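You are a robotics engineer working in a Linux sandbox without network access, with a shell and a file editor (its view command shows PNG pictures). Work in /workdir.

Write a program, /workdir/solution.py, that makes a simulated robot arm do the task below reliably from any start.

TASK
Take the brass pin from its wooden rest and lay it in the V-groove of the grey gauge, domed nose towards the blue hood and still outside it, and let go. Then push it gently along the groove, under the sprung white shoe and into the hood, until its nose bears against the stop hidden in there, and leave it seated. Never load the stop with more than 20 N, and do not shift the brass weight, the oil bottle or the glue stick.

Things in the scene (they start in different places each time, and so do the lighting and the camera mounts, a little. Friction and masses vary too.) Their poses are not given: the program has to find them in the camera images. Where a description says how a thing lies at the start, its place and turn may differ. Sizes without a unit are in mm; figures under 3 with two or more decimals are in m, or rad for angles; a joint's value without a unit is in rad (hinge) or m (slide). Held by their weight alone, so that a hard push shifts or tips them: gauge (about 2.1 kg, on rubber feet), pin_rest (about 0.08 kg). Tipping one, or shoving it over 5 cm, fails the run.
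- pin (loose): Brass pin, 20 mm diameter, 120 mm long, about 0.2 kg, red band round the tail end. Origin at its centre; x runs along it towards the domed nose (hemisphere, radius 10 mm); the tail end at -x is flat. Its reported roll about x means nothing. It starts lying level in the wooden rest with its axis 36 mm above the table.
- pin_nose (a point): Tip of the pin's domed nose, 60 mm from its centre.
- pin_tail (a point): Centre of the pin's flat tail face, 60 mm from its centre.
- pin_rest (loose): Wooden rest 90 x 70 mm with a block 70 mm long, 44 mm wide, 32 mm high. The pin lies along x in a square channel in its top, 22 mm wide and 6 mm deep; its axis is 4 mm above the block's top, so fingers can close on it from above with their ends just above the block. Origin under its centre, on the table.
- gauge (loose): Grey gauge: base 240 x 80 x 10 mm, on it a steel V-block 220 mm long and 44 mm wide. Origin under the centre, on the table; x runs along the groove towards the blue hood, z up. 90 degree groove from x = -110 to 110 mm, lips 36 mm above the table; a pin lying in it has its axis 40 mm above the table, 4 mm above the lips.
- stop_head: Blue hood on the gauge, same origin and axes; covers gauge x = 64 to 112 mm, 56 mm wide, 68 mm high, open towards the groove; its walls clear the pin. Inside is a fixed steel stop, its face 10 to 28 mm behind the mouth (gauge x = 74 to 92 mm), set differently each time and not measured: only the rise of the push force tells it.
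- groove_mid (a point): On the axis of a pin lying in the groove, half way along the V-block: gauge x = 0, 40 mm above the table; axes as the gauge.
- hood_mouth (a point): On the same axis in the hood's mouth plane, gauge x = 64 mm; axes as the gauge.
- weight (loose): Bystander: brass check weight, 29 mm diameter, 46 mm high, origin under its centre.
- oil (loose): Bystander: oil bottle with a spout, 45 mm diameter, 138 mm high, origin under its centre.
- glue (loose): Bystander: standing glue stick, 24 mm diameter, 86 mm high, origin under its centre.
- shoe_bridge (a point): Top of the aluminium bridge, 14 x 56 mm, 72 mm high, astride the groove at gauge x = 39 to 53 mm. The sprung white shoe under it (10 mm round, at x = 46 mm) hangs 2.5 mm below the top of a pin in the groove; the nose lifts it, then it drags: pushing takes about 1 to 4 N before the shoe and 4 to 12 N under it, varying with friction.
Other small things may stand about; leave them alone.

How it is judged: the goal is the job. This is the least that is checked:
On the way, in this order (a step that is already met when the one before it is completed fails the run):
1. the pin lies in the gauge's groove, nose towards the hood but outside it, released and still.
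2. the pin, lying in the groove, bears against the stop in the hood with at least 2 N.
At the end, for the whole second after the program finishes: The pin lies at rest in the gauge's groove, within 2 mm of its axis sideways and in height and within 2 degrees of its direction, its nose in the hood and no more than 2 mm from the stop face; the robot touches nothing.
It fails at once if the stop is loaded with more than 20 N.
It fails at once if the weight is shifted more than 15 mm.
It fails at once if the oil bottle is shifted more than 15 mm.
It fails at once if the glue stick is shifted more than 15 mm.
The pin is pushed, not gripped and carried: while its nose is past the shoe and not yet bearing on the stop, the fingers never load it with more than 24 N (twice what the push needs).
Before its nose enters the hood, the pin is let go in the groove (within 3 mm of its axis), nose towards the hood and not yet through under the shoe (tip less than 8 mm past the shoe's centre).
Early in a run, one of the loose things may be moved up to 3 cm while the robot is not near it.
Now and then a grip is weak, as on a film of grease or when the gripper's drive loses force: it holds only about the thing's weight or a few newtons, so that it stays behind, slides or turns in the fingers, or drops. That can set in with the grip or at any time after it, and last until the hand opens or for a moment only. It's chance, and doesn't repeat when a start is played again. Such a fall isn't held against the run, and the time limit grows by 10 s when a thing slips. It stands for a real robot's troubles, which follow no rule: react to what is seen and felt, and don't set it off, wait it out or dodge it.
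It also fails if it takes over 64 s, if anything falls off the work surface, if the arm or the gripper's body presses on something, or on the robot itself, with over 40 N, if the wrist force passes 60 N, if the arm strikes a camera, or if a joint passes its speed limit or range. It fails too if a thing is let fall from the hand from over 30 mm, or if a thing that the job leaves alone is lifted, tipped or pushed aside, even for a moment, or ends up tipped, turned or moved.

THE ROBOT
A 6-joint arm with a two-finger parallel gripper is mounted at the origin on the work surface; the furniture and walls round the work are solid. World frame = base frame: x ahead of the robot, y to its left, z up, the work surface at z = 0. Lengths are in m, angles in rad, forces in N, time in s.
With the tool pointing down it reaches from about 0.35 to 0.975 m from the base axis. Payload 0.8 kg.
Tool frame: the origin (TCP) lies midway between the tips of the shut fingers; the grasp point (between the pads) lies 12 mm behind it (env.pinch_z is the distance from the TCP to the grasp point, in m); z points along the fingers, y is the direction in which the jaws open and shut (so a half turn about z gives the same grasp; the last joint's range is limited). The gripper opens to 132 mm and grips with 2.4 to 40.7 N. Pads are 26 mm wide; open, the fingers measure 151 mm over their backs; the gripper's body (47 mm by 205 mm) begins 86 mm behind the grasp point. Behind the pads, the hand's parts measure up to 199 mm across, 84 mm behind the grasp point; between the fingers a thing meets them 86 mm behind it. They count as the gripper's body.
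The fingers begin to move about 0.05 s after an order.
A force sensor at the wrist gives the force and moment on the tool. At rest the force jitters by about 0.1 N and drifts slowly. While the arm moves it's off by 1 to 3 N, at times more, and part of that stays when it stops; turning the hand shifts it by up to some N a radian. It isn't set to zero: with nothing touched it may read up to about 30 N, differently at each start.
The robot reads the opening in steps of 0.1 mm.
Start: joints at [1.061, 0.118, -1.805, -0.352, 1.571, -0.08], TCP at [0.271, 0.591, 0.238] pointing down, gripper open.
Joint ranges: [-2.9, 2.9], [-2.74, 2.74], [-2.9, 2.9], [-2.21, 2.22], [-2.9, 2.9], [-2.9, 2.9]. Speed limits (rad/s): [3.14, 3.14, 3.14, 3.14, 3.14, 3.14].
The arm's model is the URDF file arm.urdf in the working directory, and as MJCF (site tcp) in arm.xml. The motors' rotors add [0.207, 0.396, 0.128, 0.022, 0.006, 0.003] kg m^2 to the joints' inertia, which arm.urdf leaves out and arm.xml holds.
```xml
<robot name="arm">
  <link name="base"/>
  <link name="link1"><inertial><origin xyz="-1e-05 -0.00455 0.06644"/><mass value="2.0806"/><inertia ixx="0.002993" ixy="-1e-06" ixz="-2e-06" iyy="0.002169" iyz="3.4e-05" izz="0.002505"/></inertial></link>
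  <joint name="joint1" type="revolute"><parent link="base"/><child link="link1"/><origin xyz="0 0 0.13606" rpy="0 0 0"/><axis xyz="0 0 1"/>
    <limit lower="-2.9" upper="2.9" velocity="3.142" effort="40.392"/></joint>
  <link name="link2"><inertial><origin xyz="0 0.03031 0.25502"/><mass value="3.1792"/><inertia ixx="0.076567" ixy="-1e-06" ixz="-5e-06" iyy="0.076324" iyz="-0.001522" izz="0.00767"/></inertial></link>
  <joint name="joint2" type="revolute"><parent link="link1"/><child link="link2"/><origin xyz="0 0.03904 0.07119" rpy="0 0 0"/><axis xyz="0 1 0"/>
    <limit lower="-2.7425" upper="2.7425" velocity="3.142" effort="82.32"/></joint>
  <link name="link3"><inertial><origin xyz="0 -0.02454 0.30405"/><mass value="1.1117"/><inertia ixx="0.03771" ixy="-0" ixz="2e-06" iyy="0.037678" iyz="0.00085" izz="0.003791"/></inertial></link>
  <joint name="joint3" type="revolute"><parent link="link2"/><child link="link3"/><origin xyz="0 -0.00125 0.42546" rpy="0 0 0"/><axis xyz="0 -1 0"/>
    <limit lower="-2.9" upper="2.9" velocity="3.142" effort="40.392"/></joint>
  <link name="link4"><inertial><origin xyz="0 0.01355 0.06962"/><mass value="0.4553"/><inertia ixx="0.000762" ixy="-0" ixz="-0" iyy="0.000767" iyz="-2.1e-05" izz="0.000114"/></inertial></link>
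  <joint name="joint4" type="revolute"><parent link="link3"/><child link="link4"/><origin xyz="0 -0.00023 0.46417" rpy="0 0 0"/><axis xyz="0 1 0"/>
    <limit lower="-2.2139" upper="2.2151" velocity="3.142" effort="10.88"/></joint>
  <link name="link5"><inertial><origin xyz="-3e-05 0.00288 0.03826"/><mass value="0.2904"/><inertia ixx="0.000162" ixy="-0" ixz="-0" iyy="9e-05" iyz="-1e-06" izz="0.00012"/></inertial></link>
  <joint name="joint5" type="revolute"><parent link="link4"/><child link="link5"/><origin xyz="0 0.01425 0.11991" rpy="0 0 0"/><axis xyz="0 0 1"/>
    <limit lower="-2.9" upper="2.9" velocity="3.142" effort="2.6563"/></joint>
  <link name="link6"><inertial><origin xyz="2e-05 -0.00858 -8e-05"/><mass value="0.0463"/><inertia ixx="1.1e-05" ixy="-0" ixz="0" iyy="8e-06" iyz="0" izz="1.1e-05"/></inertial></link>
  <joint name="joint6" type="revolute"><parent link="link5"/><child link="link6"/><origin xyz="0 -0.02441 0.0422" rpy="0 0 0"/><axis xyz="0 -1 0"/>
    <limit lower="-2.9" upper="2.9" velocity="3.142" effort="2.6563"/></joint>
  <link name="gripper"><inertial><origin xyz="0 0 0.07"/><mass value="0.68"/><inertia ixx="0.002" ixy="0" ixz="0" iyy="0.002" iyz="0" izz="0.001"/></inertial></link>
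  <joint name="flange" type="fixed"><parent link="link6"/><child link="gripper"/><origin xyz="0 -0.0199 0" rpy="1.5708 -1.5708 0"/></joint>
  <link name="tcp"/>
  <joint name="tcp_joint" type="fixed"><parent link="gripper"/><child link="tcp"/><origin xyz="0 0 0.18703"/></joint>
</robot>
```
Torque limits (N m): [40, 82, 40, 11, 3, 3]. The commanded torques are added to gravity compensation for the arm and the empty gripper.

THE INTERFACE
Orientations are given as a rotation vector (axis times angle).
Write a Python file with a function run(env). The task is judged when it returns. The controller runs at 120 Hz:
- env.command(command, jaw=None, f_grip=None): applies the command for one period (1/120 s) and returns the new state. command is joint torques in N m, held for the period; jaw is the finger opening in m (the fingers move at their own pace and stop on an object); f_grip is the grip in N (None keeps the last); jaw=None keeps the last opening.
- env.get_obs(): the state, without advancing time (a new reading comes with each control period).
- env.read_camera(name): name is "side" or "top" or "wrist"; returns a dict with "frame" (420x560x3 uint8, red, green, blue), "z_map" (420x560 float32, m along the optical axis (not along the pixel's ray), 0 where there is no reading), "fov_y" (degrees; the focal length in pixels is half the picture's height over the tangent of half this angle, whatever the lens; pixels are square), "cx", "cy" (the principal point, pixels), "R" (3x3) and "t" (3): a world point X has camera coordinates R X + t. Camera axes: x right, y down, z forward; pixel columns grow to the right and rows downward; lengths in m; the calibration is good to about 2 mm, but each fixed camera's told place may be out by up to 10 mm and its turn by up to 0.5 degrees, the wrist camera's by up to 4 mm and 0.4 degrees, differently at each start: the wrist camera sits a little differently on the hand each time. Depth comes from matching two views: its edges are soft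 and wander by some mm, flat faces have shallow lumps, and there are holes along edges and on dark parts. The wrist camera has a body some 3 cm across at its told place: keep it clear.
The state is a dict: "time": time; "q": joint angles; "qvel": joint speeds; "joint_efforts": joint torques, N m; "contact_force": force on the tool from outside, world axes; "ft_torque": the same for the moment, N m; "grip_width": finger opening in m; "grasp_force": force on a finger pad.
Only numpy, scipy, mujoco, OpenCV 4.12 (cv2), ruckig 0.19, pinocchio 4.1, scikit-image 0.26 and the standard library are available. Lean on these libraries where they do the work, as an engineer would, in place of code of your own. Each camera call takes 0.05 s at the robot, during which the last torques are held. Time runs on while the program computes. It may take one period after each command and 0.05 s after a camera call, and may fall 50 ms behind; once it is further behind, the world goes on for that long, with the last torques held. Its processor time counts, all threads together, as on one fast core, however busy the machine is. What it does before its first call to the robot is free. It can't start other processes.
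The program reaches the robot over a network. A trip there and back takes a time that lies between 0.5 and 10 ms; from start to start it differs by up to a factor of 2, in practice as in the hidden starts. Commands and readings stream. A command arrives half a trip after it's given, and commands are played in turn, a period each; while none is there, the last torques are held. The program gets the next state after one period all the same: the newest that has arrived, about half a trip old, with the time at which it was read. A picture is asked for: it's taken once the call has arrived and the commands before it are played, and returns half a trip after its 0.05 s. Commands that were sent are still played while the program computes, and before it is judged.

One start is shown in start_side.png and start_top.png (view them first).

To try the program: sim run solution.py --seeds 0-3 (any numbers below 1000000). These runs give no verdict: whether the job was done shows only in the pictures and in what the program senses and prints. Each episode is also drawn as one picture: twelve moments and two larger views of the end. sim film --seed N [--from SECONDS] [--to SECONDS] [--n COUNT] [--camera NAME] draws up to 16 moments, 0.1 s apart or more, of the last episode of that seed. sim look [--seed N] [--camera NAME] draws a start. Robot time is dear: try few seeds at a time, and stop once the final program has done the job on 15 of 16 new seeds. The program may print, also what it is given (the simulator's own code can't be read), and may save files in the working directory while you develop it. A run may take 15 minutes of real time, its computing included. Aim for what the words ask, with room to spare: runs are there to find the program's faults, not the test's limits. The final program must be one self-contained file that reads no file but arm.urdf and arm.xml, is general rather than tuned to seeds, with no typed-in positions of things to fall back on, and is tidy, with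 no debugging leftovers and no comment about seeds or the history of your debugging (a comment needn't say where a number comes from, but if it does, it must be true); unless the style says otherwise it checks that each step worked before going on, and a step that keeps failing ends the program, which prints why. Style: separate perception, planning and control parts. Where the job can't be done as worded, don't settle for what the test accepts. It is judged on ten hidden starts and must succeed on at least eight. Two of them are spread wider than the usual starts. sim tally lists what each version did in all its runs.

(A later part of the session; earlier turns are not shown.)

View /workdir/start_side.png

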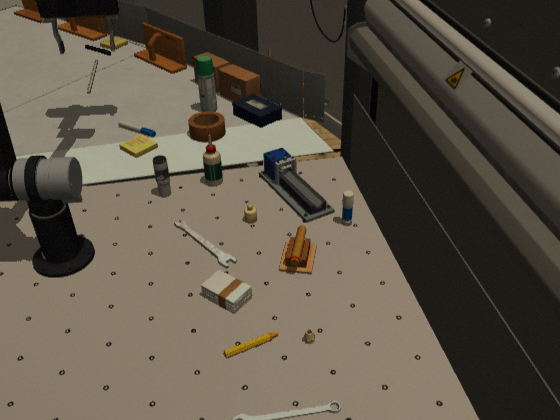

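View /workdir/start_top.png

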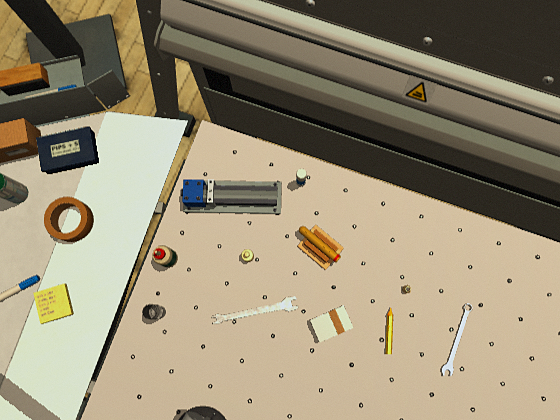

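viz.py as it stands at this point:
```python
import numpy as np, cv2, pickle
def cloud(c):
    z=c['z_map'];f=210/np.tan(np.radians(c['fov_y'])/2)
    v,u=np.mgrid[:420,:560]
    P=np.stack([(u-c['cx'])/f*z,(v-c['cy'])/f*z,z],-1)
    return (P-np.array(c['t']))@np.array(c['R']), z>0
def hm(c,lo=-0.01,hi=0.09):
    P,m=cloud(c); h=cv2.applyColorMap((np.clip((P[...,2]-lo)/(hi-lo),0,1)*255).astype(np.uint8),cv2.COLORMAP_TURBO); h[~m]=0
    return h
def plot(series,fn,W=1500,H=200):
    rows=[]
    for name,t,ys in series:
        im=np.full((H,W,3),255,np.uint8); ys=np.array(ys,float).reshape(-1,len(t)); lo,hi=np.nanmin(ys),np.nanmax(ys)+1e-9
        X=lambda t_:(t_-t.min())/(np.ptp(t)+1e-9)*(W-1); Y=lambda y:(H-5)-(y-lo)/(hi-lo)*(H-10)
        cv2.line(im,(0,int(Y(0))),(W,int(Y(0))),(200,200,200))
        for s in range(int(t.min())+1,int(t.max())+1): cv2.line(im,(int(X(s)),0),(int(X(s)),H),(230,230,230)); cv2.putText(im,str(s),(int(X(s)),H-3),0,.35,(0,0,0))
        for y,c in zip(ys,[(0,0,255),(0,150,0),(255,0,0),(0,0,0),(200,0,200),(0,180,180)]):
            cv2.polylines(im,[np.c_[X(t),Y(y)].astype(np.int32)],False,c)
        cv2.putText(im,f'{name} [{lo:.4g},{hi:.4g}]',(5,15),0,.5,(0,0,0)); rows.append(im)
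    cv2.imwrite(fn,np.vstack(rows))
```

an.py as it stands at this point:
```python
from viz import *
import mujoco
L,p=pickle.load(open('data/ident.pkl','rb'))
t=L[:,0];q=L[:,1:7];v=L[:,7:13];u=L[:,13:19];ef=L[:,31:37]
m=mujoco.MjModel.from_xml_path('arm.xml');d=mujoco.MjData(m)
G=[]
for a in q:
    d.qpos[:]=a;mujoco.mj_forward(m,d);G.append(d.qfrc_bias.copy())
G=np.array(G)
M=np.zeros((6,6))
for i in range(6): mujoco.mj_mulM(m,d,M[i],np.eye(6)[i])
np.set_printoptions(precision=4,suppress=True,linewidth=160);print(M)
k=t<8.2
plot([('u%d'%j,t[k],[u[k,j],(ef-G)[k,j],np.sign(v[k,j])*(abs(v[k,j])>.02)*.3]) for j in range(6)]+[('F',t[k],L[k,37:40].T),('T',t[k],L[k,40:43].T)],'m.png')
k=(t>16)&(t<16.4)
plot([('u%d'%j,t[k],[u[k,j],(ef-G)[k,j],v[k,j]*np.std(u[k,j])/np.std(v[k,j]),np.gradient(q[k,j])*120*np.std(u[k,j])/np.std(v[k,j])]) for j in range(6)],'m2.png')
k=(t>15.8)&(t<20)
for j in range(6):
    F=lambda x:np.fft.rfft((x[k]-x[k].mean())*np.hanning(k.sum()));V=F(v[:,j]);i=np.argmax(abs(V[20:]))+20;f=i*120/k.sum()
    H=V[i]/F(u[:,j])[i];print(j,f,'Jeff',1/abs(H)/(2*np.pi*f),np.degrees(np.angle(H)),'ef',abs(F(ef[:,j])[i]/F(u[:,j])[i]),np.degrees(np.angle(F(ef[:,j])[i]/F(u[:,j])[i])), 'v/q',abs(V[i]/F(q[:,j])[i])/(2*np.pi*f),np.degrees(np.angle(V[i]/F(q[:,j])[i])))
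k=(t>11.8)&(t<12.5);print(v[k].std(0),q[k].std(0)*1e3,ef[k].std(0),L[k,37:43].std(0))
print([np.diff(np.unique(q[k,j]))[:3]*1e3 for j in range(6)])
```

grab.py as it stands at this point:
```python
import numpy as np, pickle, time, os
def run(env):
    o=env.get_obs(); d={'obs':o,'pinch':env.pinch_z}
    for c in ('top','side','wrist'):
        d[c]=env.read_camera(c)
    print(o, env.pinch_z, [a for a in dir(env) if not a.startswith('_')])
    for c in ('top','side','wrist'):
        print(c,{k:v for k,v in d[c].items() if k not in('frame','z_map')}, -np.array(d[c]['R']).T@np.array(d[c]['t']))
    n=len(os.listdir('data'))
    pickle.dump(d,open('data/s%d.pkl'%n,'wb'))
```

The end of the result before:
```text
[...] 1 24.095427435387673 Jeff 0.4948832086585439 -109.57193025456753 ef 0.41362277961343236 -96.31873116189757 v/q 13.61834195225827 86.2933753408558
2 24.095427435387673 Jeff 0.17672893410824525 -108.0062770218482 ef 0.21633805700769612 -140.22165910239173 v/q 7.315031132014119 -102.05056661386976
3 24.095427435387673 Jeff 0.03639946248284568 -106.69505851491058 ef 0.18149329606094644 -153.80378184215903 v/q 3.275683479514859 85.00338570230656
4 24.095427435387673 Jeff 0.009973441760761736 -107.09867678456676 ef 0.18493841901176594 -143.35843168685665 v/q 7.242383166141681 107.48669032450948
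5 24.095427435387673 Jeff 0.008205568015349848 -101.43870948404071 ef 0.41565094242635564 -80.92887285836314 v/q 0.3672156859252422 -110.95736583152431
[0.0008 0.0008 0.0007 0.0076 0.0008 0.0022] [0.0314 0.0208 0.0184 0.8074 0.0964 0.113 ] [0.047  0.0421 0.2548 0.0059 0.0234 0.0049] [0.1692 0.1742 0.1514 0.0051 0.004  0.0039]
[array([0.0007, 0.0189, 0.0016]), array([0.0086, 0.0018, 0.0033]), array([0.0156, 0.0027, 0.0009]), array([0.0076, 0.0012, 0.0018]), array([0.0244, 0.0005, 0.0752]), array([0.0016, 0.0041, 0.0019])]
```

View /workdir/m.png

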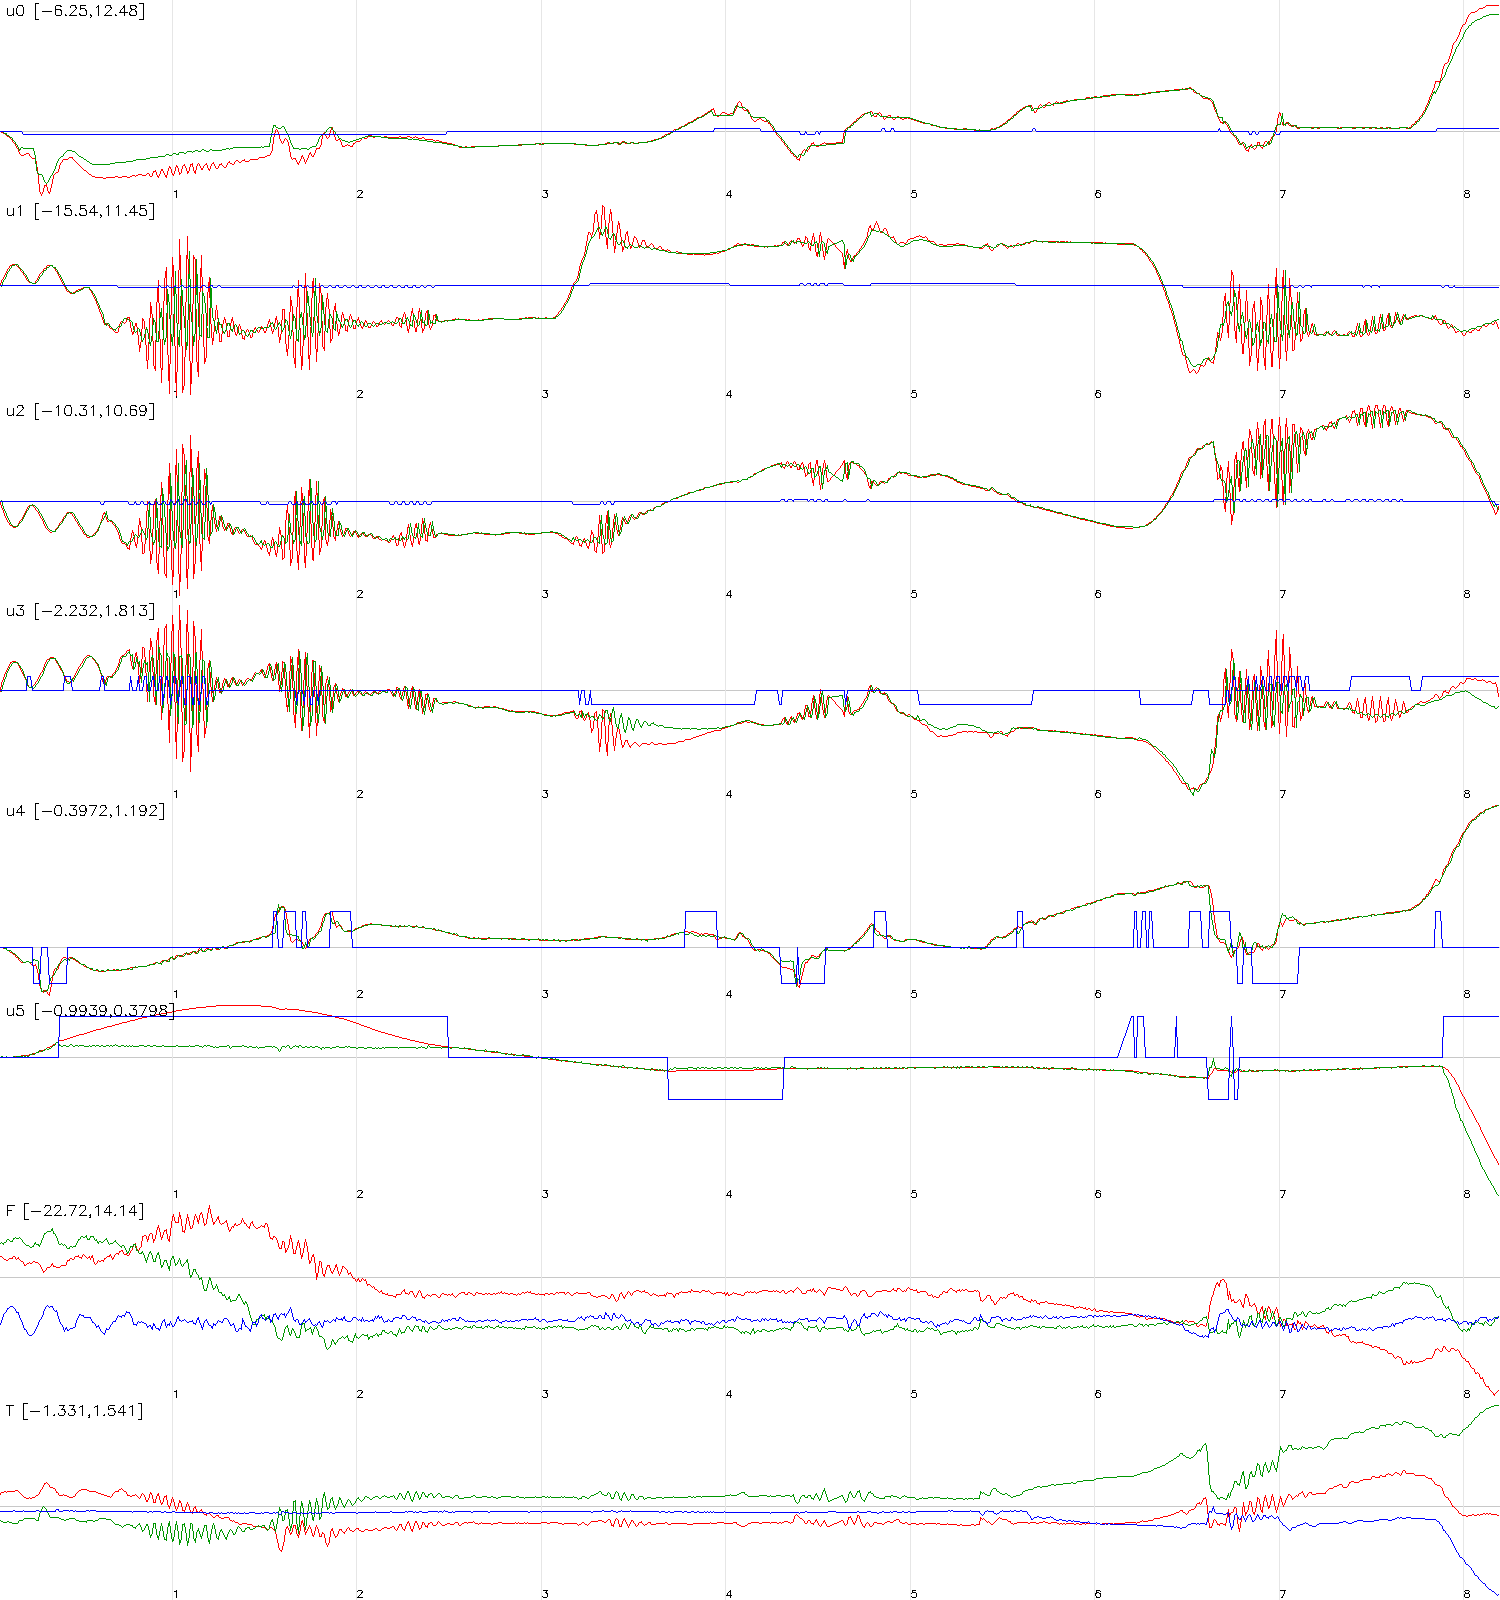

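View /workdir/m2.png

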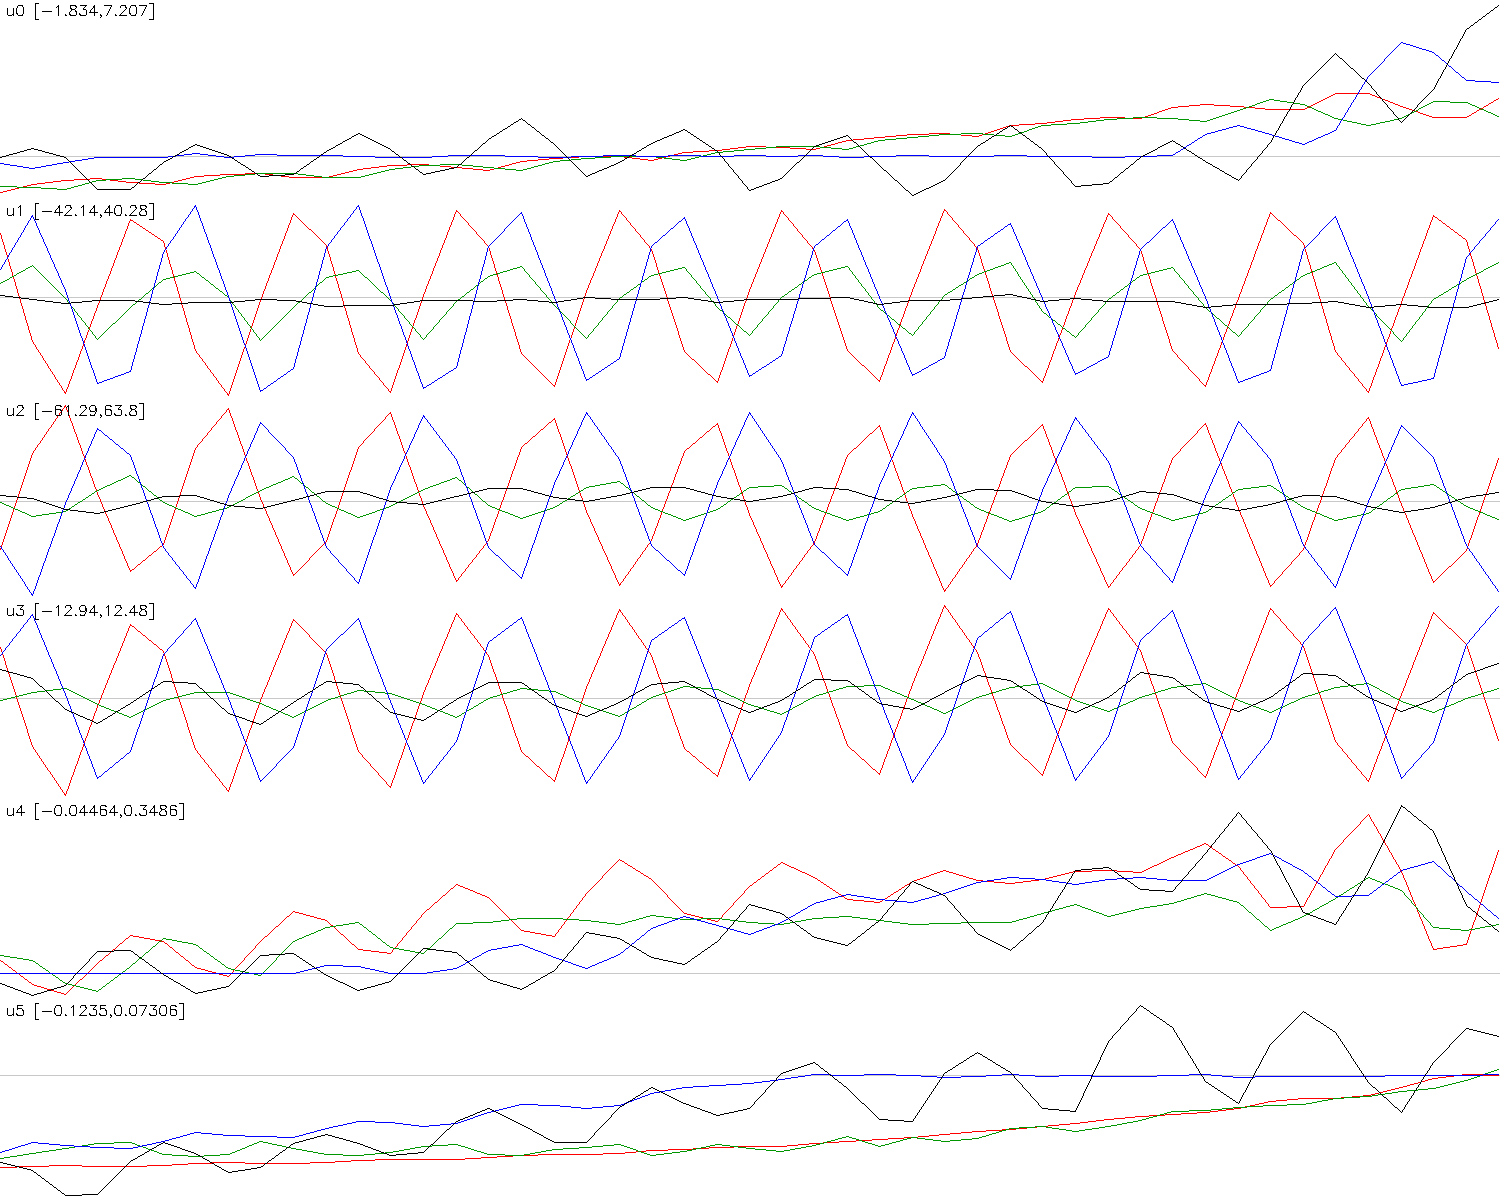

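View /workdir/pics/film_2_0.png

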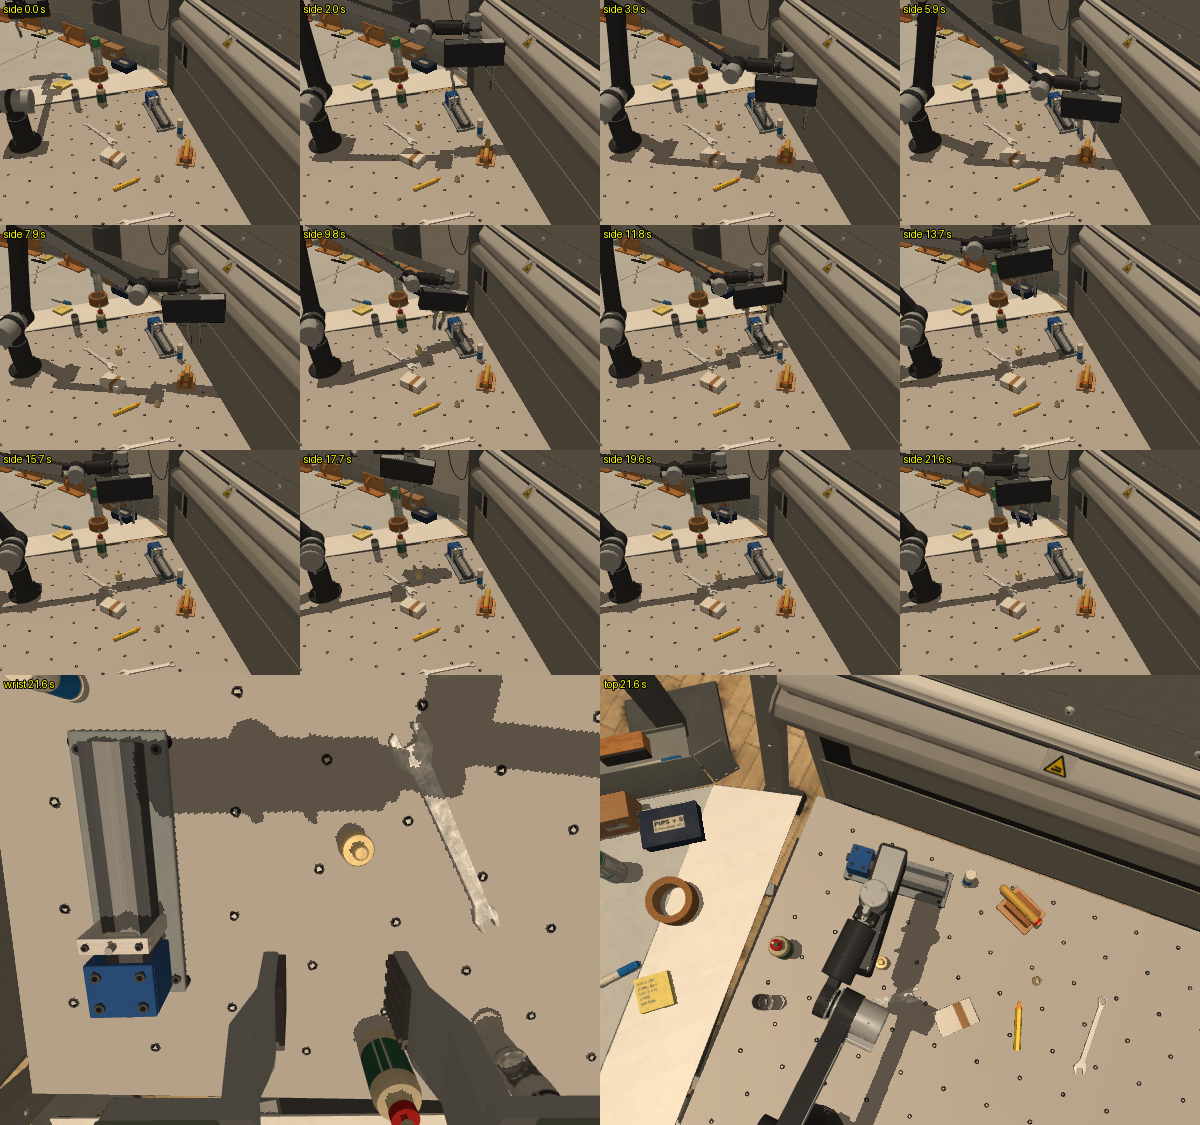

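```bash
cd /workdir; cat >> an.py <<'E'
print('-----')
k=t<8.2
dt=np.diff(t,prepend=t[0]); th=np.cumsum((v+np.roll(v,1,0))/2*dt[:,None],0); df=th-(q-q[0])
plot([('d%d'%j,t[k],[df[k,j],(ef[k,j]-ef[0,j])*np.std(df[k,j])/np.std(ef[k,j])]) for j in range(6)],'m.png')
k=t<0.8
plot([('d%d'%j,t[k],[np.gradient(q[k,j])*120,v[k,j]]) for j in range(6)],'m2.png')
# wall
d0=pickle.load(open('data/s0.pkl','rb'))
P,mm=cloud(p[0][1]);W=P[mm&(P[...,2]>0.03)&(np.mgrid[:420,:560][1]<100)&(np.mgrid[:420,:560][0]<290)&(np.mgrid[:420,:560][0]>180)]
c=W[:,:2].mean(0);n=np.linalg.svd(W[:,:2]-c,full_matrices=False)[2][1];n*=np.sign(n[0]);print(n,c@n,W[:,2].min(),W[:,2].max())
for nm,cam in [('top',d0['top']),('side',d0['side']),('w0',p[0][1]),('w1',p[1][1]),('w3',p[3][1])]:
    P,mm=cloud(cam);P=P[mm];P=P[(P[:,1]<-0.1)&(P[:,1]>-0.6)&(P[:,:2]@n>0.69)]
    print(nm,[(round(z,2),float(np.median(P[abs(P[:,2]-z)<.01,:2]@n).round(3))) for z in np.arange(.02,.45,.03).tolist() if (abs(P[:,2]-z)<.01).sum()>20])
for tt in np.arange(5,8.2,.1):
    i=np.searchsorted(t,tt);d.qpos[:]=q[i];mujoco.mj_forward(m,d);pp=d.site_xpos[0];R=d.site_xmat[0].reshape(3,3)
    print(round(tt,1),pp,[round(float(max((pp+R@[a*.0235,b*.1025,z])[:2]@n for a in(-1,1) for b in(-1,1))),4) for z in (-.098,-.18)],L[i,37:40],L[i,42])
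P,mm=cloud(p[0][1]);W=P[100:290,260:330][(mm&(P[...,2]>0.038))[100:290,260:330]];print('pin',W.mean(0),W.mean(0)[:2]@n)
E
python an.py | sed -n '/-----/,$p'
```

View /workdir/m.png

View /workdir/m2.png

```text
-----
[ 0.94   -0.3413] 0.7215102491155662 0.06479386490783388 0.17493260087573145
top [(0.02, 0.724), (0.05, 0.725), (0.08, 0.726), (0.11, 0.73), (0.14, 0.751), (0.17, 0.732), (0.2, 0.769), (0.23, 0.76), (0.26, 0.751), (0.29, 0.741), (0.32, 0.736), (0.35, 0.761), (0.38, 0.765), (0.41, 0.77), (0.44, 0.792)]
side [(0.02, 0.719), (0.05, 0.719), (0.08, 0.719), (0.11, 0.719), (0.14, 0.761), (0.17, 0.727), (0.2, 0.769), (0.23, 0.764), (0.26, 0.745), (0.29, 0.728), (0.32, 0.742), (0.35, 0.765), (0.38, 0.761), (0.41, 0.776), (0.44, 0.805)]
w0 [(0.02, 0.722), (0.05, 0.722), (0.08, 0.722), (0.11, 0.722), (0.14, 0.721), (0.17, 0.721), (0.2, 0.721)]
w1 [(0.02, 0.722), (0.05, 0.722), (0.08, 0.721), (0.11, 0.721), (0.14, 0.721)]
w3 [(0.02, 0.721), (0.05, 0.721), (0.08, 0.721)]
5.0 [ 0.4941 -0.4349  0.1342] [0.7155, 0.7151] [ -2.2991 -10.3036  -7.6972] -0.07664447414608046
5.1 [ 0.4943 -0.4331  0.1211] [0.7167, 0.7176] [-3.3904 -9.7238 -8.8037] -0.06575880920667254
5.2 [ 0.4953 -0.4332  0.1077] [0.7185, 0.7202] [ -2.7652 -10.342   -9.0592] -0.06444887983937286
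5.3 [ 0.4973 -0.4356  0.0977] [0.7212, 0.7228] [ -2.2181 -10.1309  -8.5955] -0.06508762971823429
5.4 [ 0.4983 -0.4374  0.0899] [0.7227, 0.7243] [-4.4409 -8.2912 -8.3976] -0.12050221117503526
5.5 [ 0.4971 -0.4398  0.0858] [0.7226, 0.7244] [-4.061  -9.1467 -8.401 ] -0.05993164484658364
5.6 [ 0.4964 -0.4428  0.0851] [0.7226, 0.7242] [ -3.6423 -10.0208  -8.0891] -0.060709156549931705
5.7 [ 0.4965 -0.4429  0.085 ] [0.7227, 0.7243] [-5.1656 -9.409  -7.7133] -0.15451299515088218
5.8 [ 0.4965 -0.4428  0.085 ] [0.7227, 0.7243] [-5.2117 -9.5034 -7.8111] -0.19826162331748434
5.9 [ 0.4964 -0.4427  0.085 ] [0.7227, 0.7243] [-5.7322 -9.6642 -7.4307] -0.2228850538166849
6.0 [ 0.4964 -0.4426  0.0849] [0.7227, 0.7244] [-5.8972 -9.425  -7.2523] -0.2442609764119815
6.1 [ 0.4964 -0.4425  0.0849] [0.7227, 0.7245] [-6.6412 -9.1926 -7.2237] -0.2720022041576456
6.2 [ 0.4966 -0.4422  0.0848] [0.7227, 0.7245] [-6.9788 -9.1303 -7.1225] -0.25994815120790615
6.3 [ 0.4969 -0.442   0.0848] [0.7228, 0.7244] [-7.8612 -9.0879 -7.4682] -0.2836370539492805
6.4 [ 0.497  -0.442   0.0846] [0.7228, 0.7244] [-8.3425 -8.9074 -8.4196] -0.29302677734569493
6.5 [ 0.4973 -0.442   0.0846] [0.7228, 0.7242] [ -8.3058  -9.0606 -10.1548] -0.2942807764123308
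6.6 [ 0.4993 -0.441   0.0938] [0.7231, 0.7234] [ -9.5222  -7.6928 -11.1042] -0.2580186690775642
6.7 [ 0.5184 -0.441   0.1229] [0.7338, 0.7279] [ -0.366  -10.64    -6.6936] -0.10959200331552382
6.8 [ 0.5213 -0.4427  0.1434] [0.7349, 0.7273] [-5.6149 -9.2431 -9.4818] -0.13200307701916023
6.9 [ 0.521  -0.4466  0.1566] [0.7342, 0.7253] [-6.2727 -8.448  -8.3366] -0.19588234279104028
7.0 [ 0.5176 -0.4554  0.1696] [0.733, 0.7235] [-8.3295 -7.7392 -8.5198] -0.18911384963399722
7.1 [ 0.5151 -0.4572  0.1755] [0.7322, 0.7234] [ -8.1927  -7.5811 -10.4478] -0.2836036838151546
7.2 [ 0.5149 -0.4572  0.1768] [0.7321, 0.7234] [-9.3898 -6.8078 -9.9663] -0.27687815218554085
7.3 [ 0.5148 -0.4573  0.1768] [0.7321, 0.7235] [-11.3873  -5.24    -9.7608] -0.2469966067524722
7.4 [ 0.5147 -0.4573  0.1769] [0.7321, 0.7235] [-12.301   -4.53    -9.6005] -0.2411092931998485
7.5 [ 0.5142 -0.4569  0.1774] [0.7321, 0.7238] [-13.0956  -3.9945  -9.9193] -0.21635334794281547
7.6 [ 0.5136 -0.4564  0.1778] [0.732, 0.7242] [-14.7004  -2.4904  -9.3658] -0.19968506286302848
7.7 [ 0.5131 -0.4561  0.1782] [0.7319, 0.7245] [-16.5432  -1.1956  -7.9751] -0.16373158968759427
7.8 [ 0.5131 -0.4559  0.1782] [0.7319, 0.7245] [-15.6885  -1.3988  -7.7079] -0.18498991323190603
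7.9 [ 0.513  -0.4555  0.1784] [0.7318, 0.7247] [-13.4546  -5.6398  -8.3679] -0.3767297318854368
8.0 [ 0.5152 -0.4503  0.1789] [0.7318, 0.7255] [-15.6626  -9.9573  -8.3711] -0.800542413030159
8.1 [ 0.5223 -0.4316  0.1795] [0.7316, 0.727] [-19.3925  -8.8916  -7.682 ] -1.1359788681359542
pin [ 0.4934 -0.4461  0.0453] 0.6160303143835234
```

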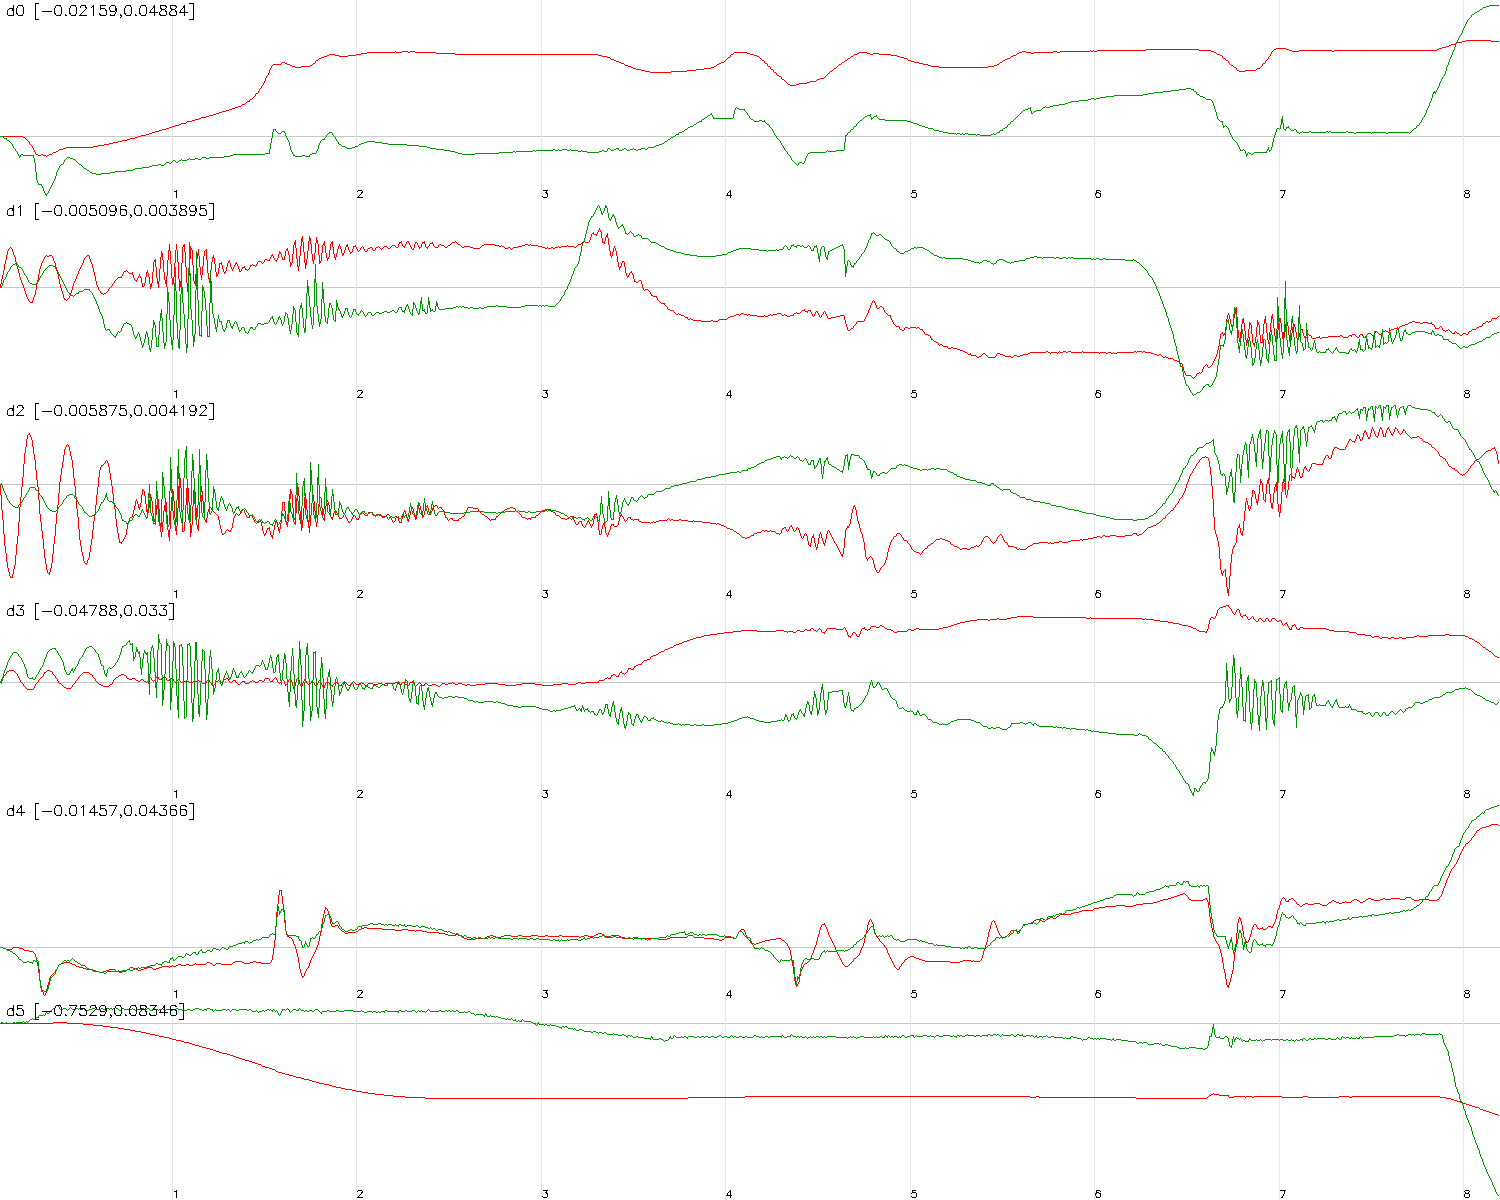

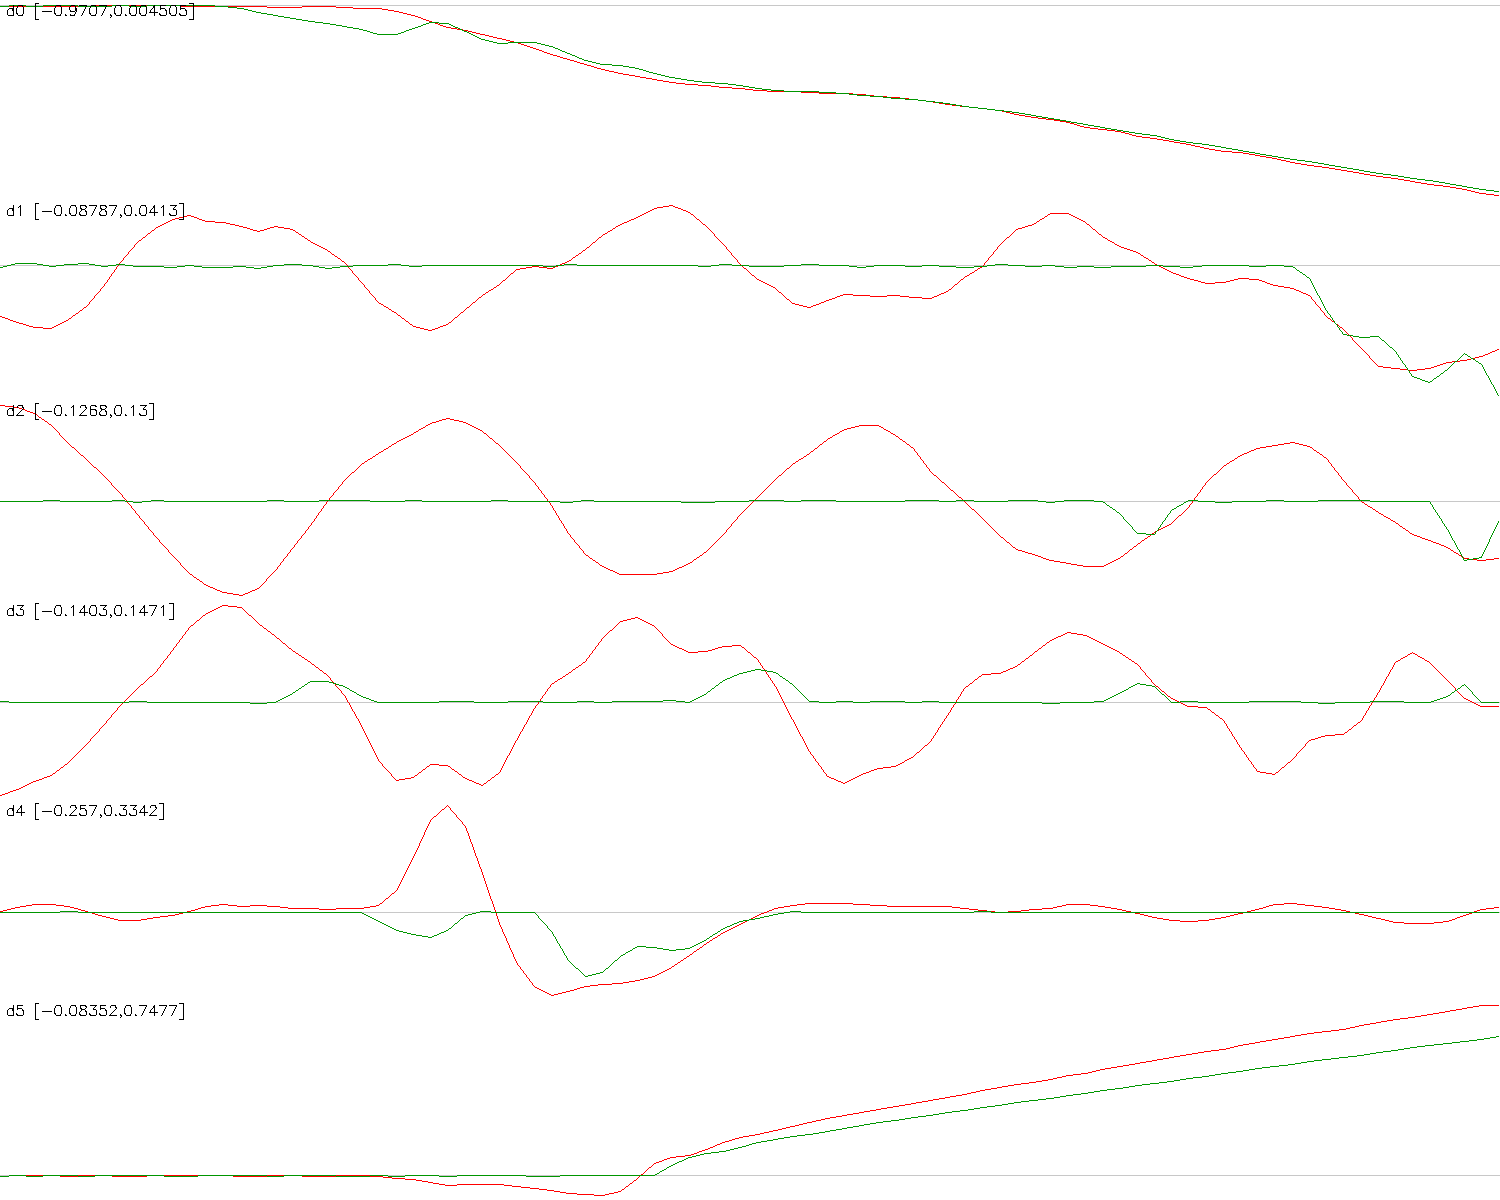

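```bash
cd /workdir; cat > an2.py <<'E'
from viz import *
import mujoco,sys
from scipy.signal import butter,filtfilt
np.set_printoptions(precision=4,suppress=True,linewidth=160)
L,p=pickle.load(open('data/ident.pkl','rb'))
t=L[:,0];q=L[:,1:7];v=L[:,7:13];u=L[:,13:19];ef=L[:,31:37]
m=mujoco.MjModel.from_xml_path('arm.xml');d=mujoco.MjData(m);Jm=m.dof_armature.copy();m.dof_armature[:]=0
qd=np.gradient(q,axis=0)*120;qdd=np.zeros_like(q);qdd[1:-1]=(q[2:]-2*q[1:-1]+q[:-2])*14400
TL=[];G=[]
for a,b,c in zip(q,qd,qdd):
    d.qpos[:]=a;d.qvel[:]=b;d.qacc[:]=c;mujoco.mj_inverse(m,d);TL.append(d.qfrc_inverse.copy())
    d.qvel[:]=0;d.qacc[:]=0;mujoco.mj_inverse(m,d);G.append(d.qfrc_inverse.copy())
TL=np.array(TL);G=np.array(G)
ok=np.ones(len(t),bool)
for i in np.where(np.diff(t)>.01)[0]: ok[i-10:i+12]=0
ok&=(t<5.3)|(t>8.8);ok[:3]=0;ok[-3:]=0
lp=lambda x,f=8:filtfilt(*butter(2,f/60),x,axis=0)
S=[]
for j in range(6):
    k=ok&(t<5.3)|ok&(t>10.5)&(t<12.9)
    A=np.c_[lp(np.gradient(TL[:,j])*120),lp(qd[:,j])];x=np.linalg.lstsq(A[k],lp(v[:,j])[k],rcond=None)[0]
    print(j,'K',1/x[0],'scale',x[1])
    s=lp(v[:,j],15);k=k&(abs(s)>.015)
    fr=lp(u[:,j]+G[:,j]-TL[:,j]-Jm[j]*np.gradient(v[:,j])*120,15)
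    sg=np.sign(s);A=np.c_[sg,sg*abs(lp(TL[:,j])),s,np.ones(len(t))]
    x=np.linalg.lstsq(A[k],fr[k],rcond=None)[0];print('   fc,mu,b,off',x,k.sum(),np.std(fr[k]-A[k]@x))
    kk=t<5.3
    S.append(('j%d'%j,t[kk],[fr[kk],(A@x*k)[kk],lp(TL[:,j]-G[:,j])[kk]]))
plot(S,'m.png')
E
python an2.py; sed -i "s/n=len(os.listdir('data'))/n=int(abs(o['contact_force'][0])*1e4)/; /print/d; /for c in ('top','side','wrist'):$/{x;s/^/x/;/xx/{x;d};x}" grab.py; cat grab.py; sim run grab.py --seeds 1-14 | grep -c ran; ls data
```

View /workdir/m.png

```text
0 K 516.8208890141253 scale 0.9796936754677813
   fc,mu,b,off [1.4487 0.1767 1.2341 0.0171] 352 0.18377493422159066
1 K 3313.083703144798 scale 0.9886828845471247
   fc,mu,b,off [2.4631 0.2209 1.616  0.042 ] 408 0.3969784752311788
2 K 950.3980617152093 scale 1.001668947774602
   fc,mu,b,off [  3.293    0.0655 -10.7836   0.0646] 229 0.6046944036210848
3 K 198.916532535033 scale 0.9118835537397478
   fc,mu,b,off [-0.5683  0.5682  0.9986 -0.1493] 344 0.11648798511126118
4 K 35.746240801871025 scale 0.6404798701651572
   fc,mu,b,off [ 0.1054 -0.1311  0.205  -0.005 ] 167 0.022543039245649054
5 K 4.6691061674452605 scale 0.7996388003354316
   fc,mu,b,off [ 0.0769 -0.1684  0.2978  0.0004] 380 0.005097521541290314
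import numpy as np, pickle, time, os
def run(env):
    o=env.get_obs(); d={'obs':o,'pinch':env.pinch_z}
    for c in ('top','side','wrist'):
        d[c]=env.read_camera(c)
    n=int(abs(o['contact_force'][0])*1e4)
    pickle.dump(d,open('data/s%d.pkl'%n,'wb'))
14
ident.pkl
s0.pkl
s1162.pkl
s14525.pkl
s15300.pkl
s17421.pkl
s20755.pkl
s2407.pkl
s25050.pkl
s29402.pkl
s32571.pkl
s32855.pkl
s40238.pkl
s48737.pkl
s72963.pkl
s9455.pkl
```

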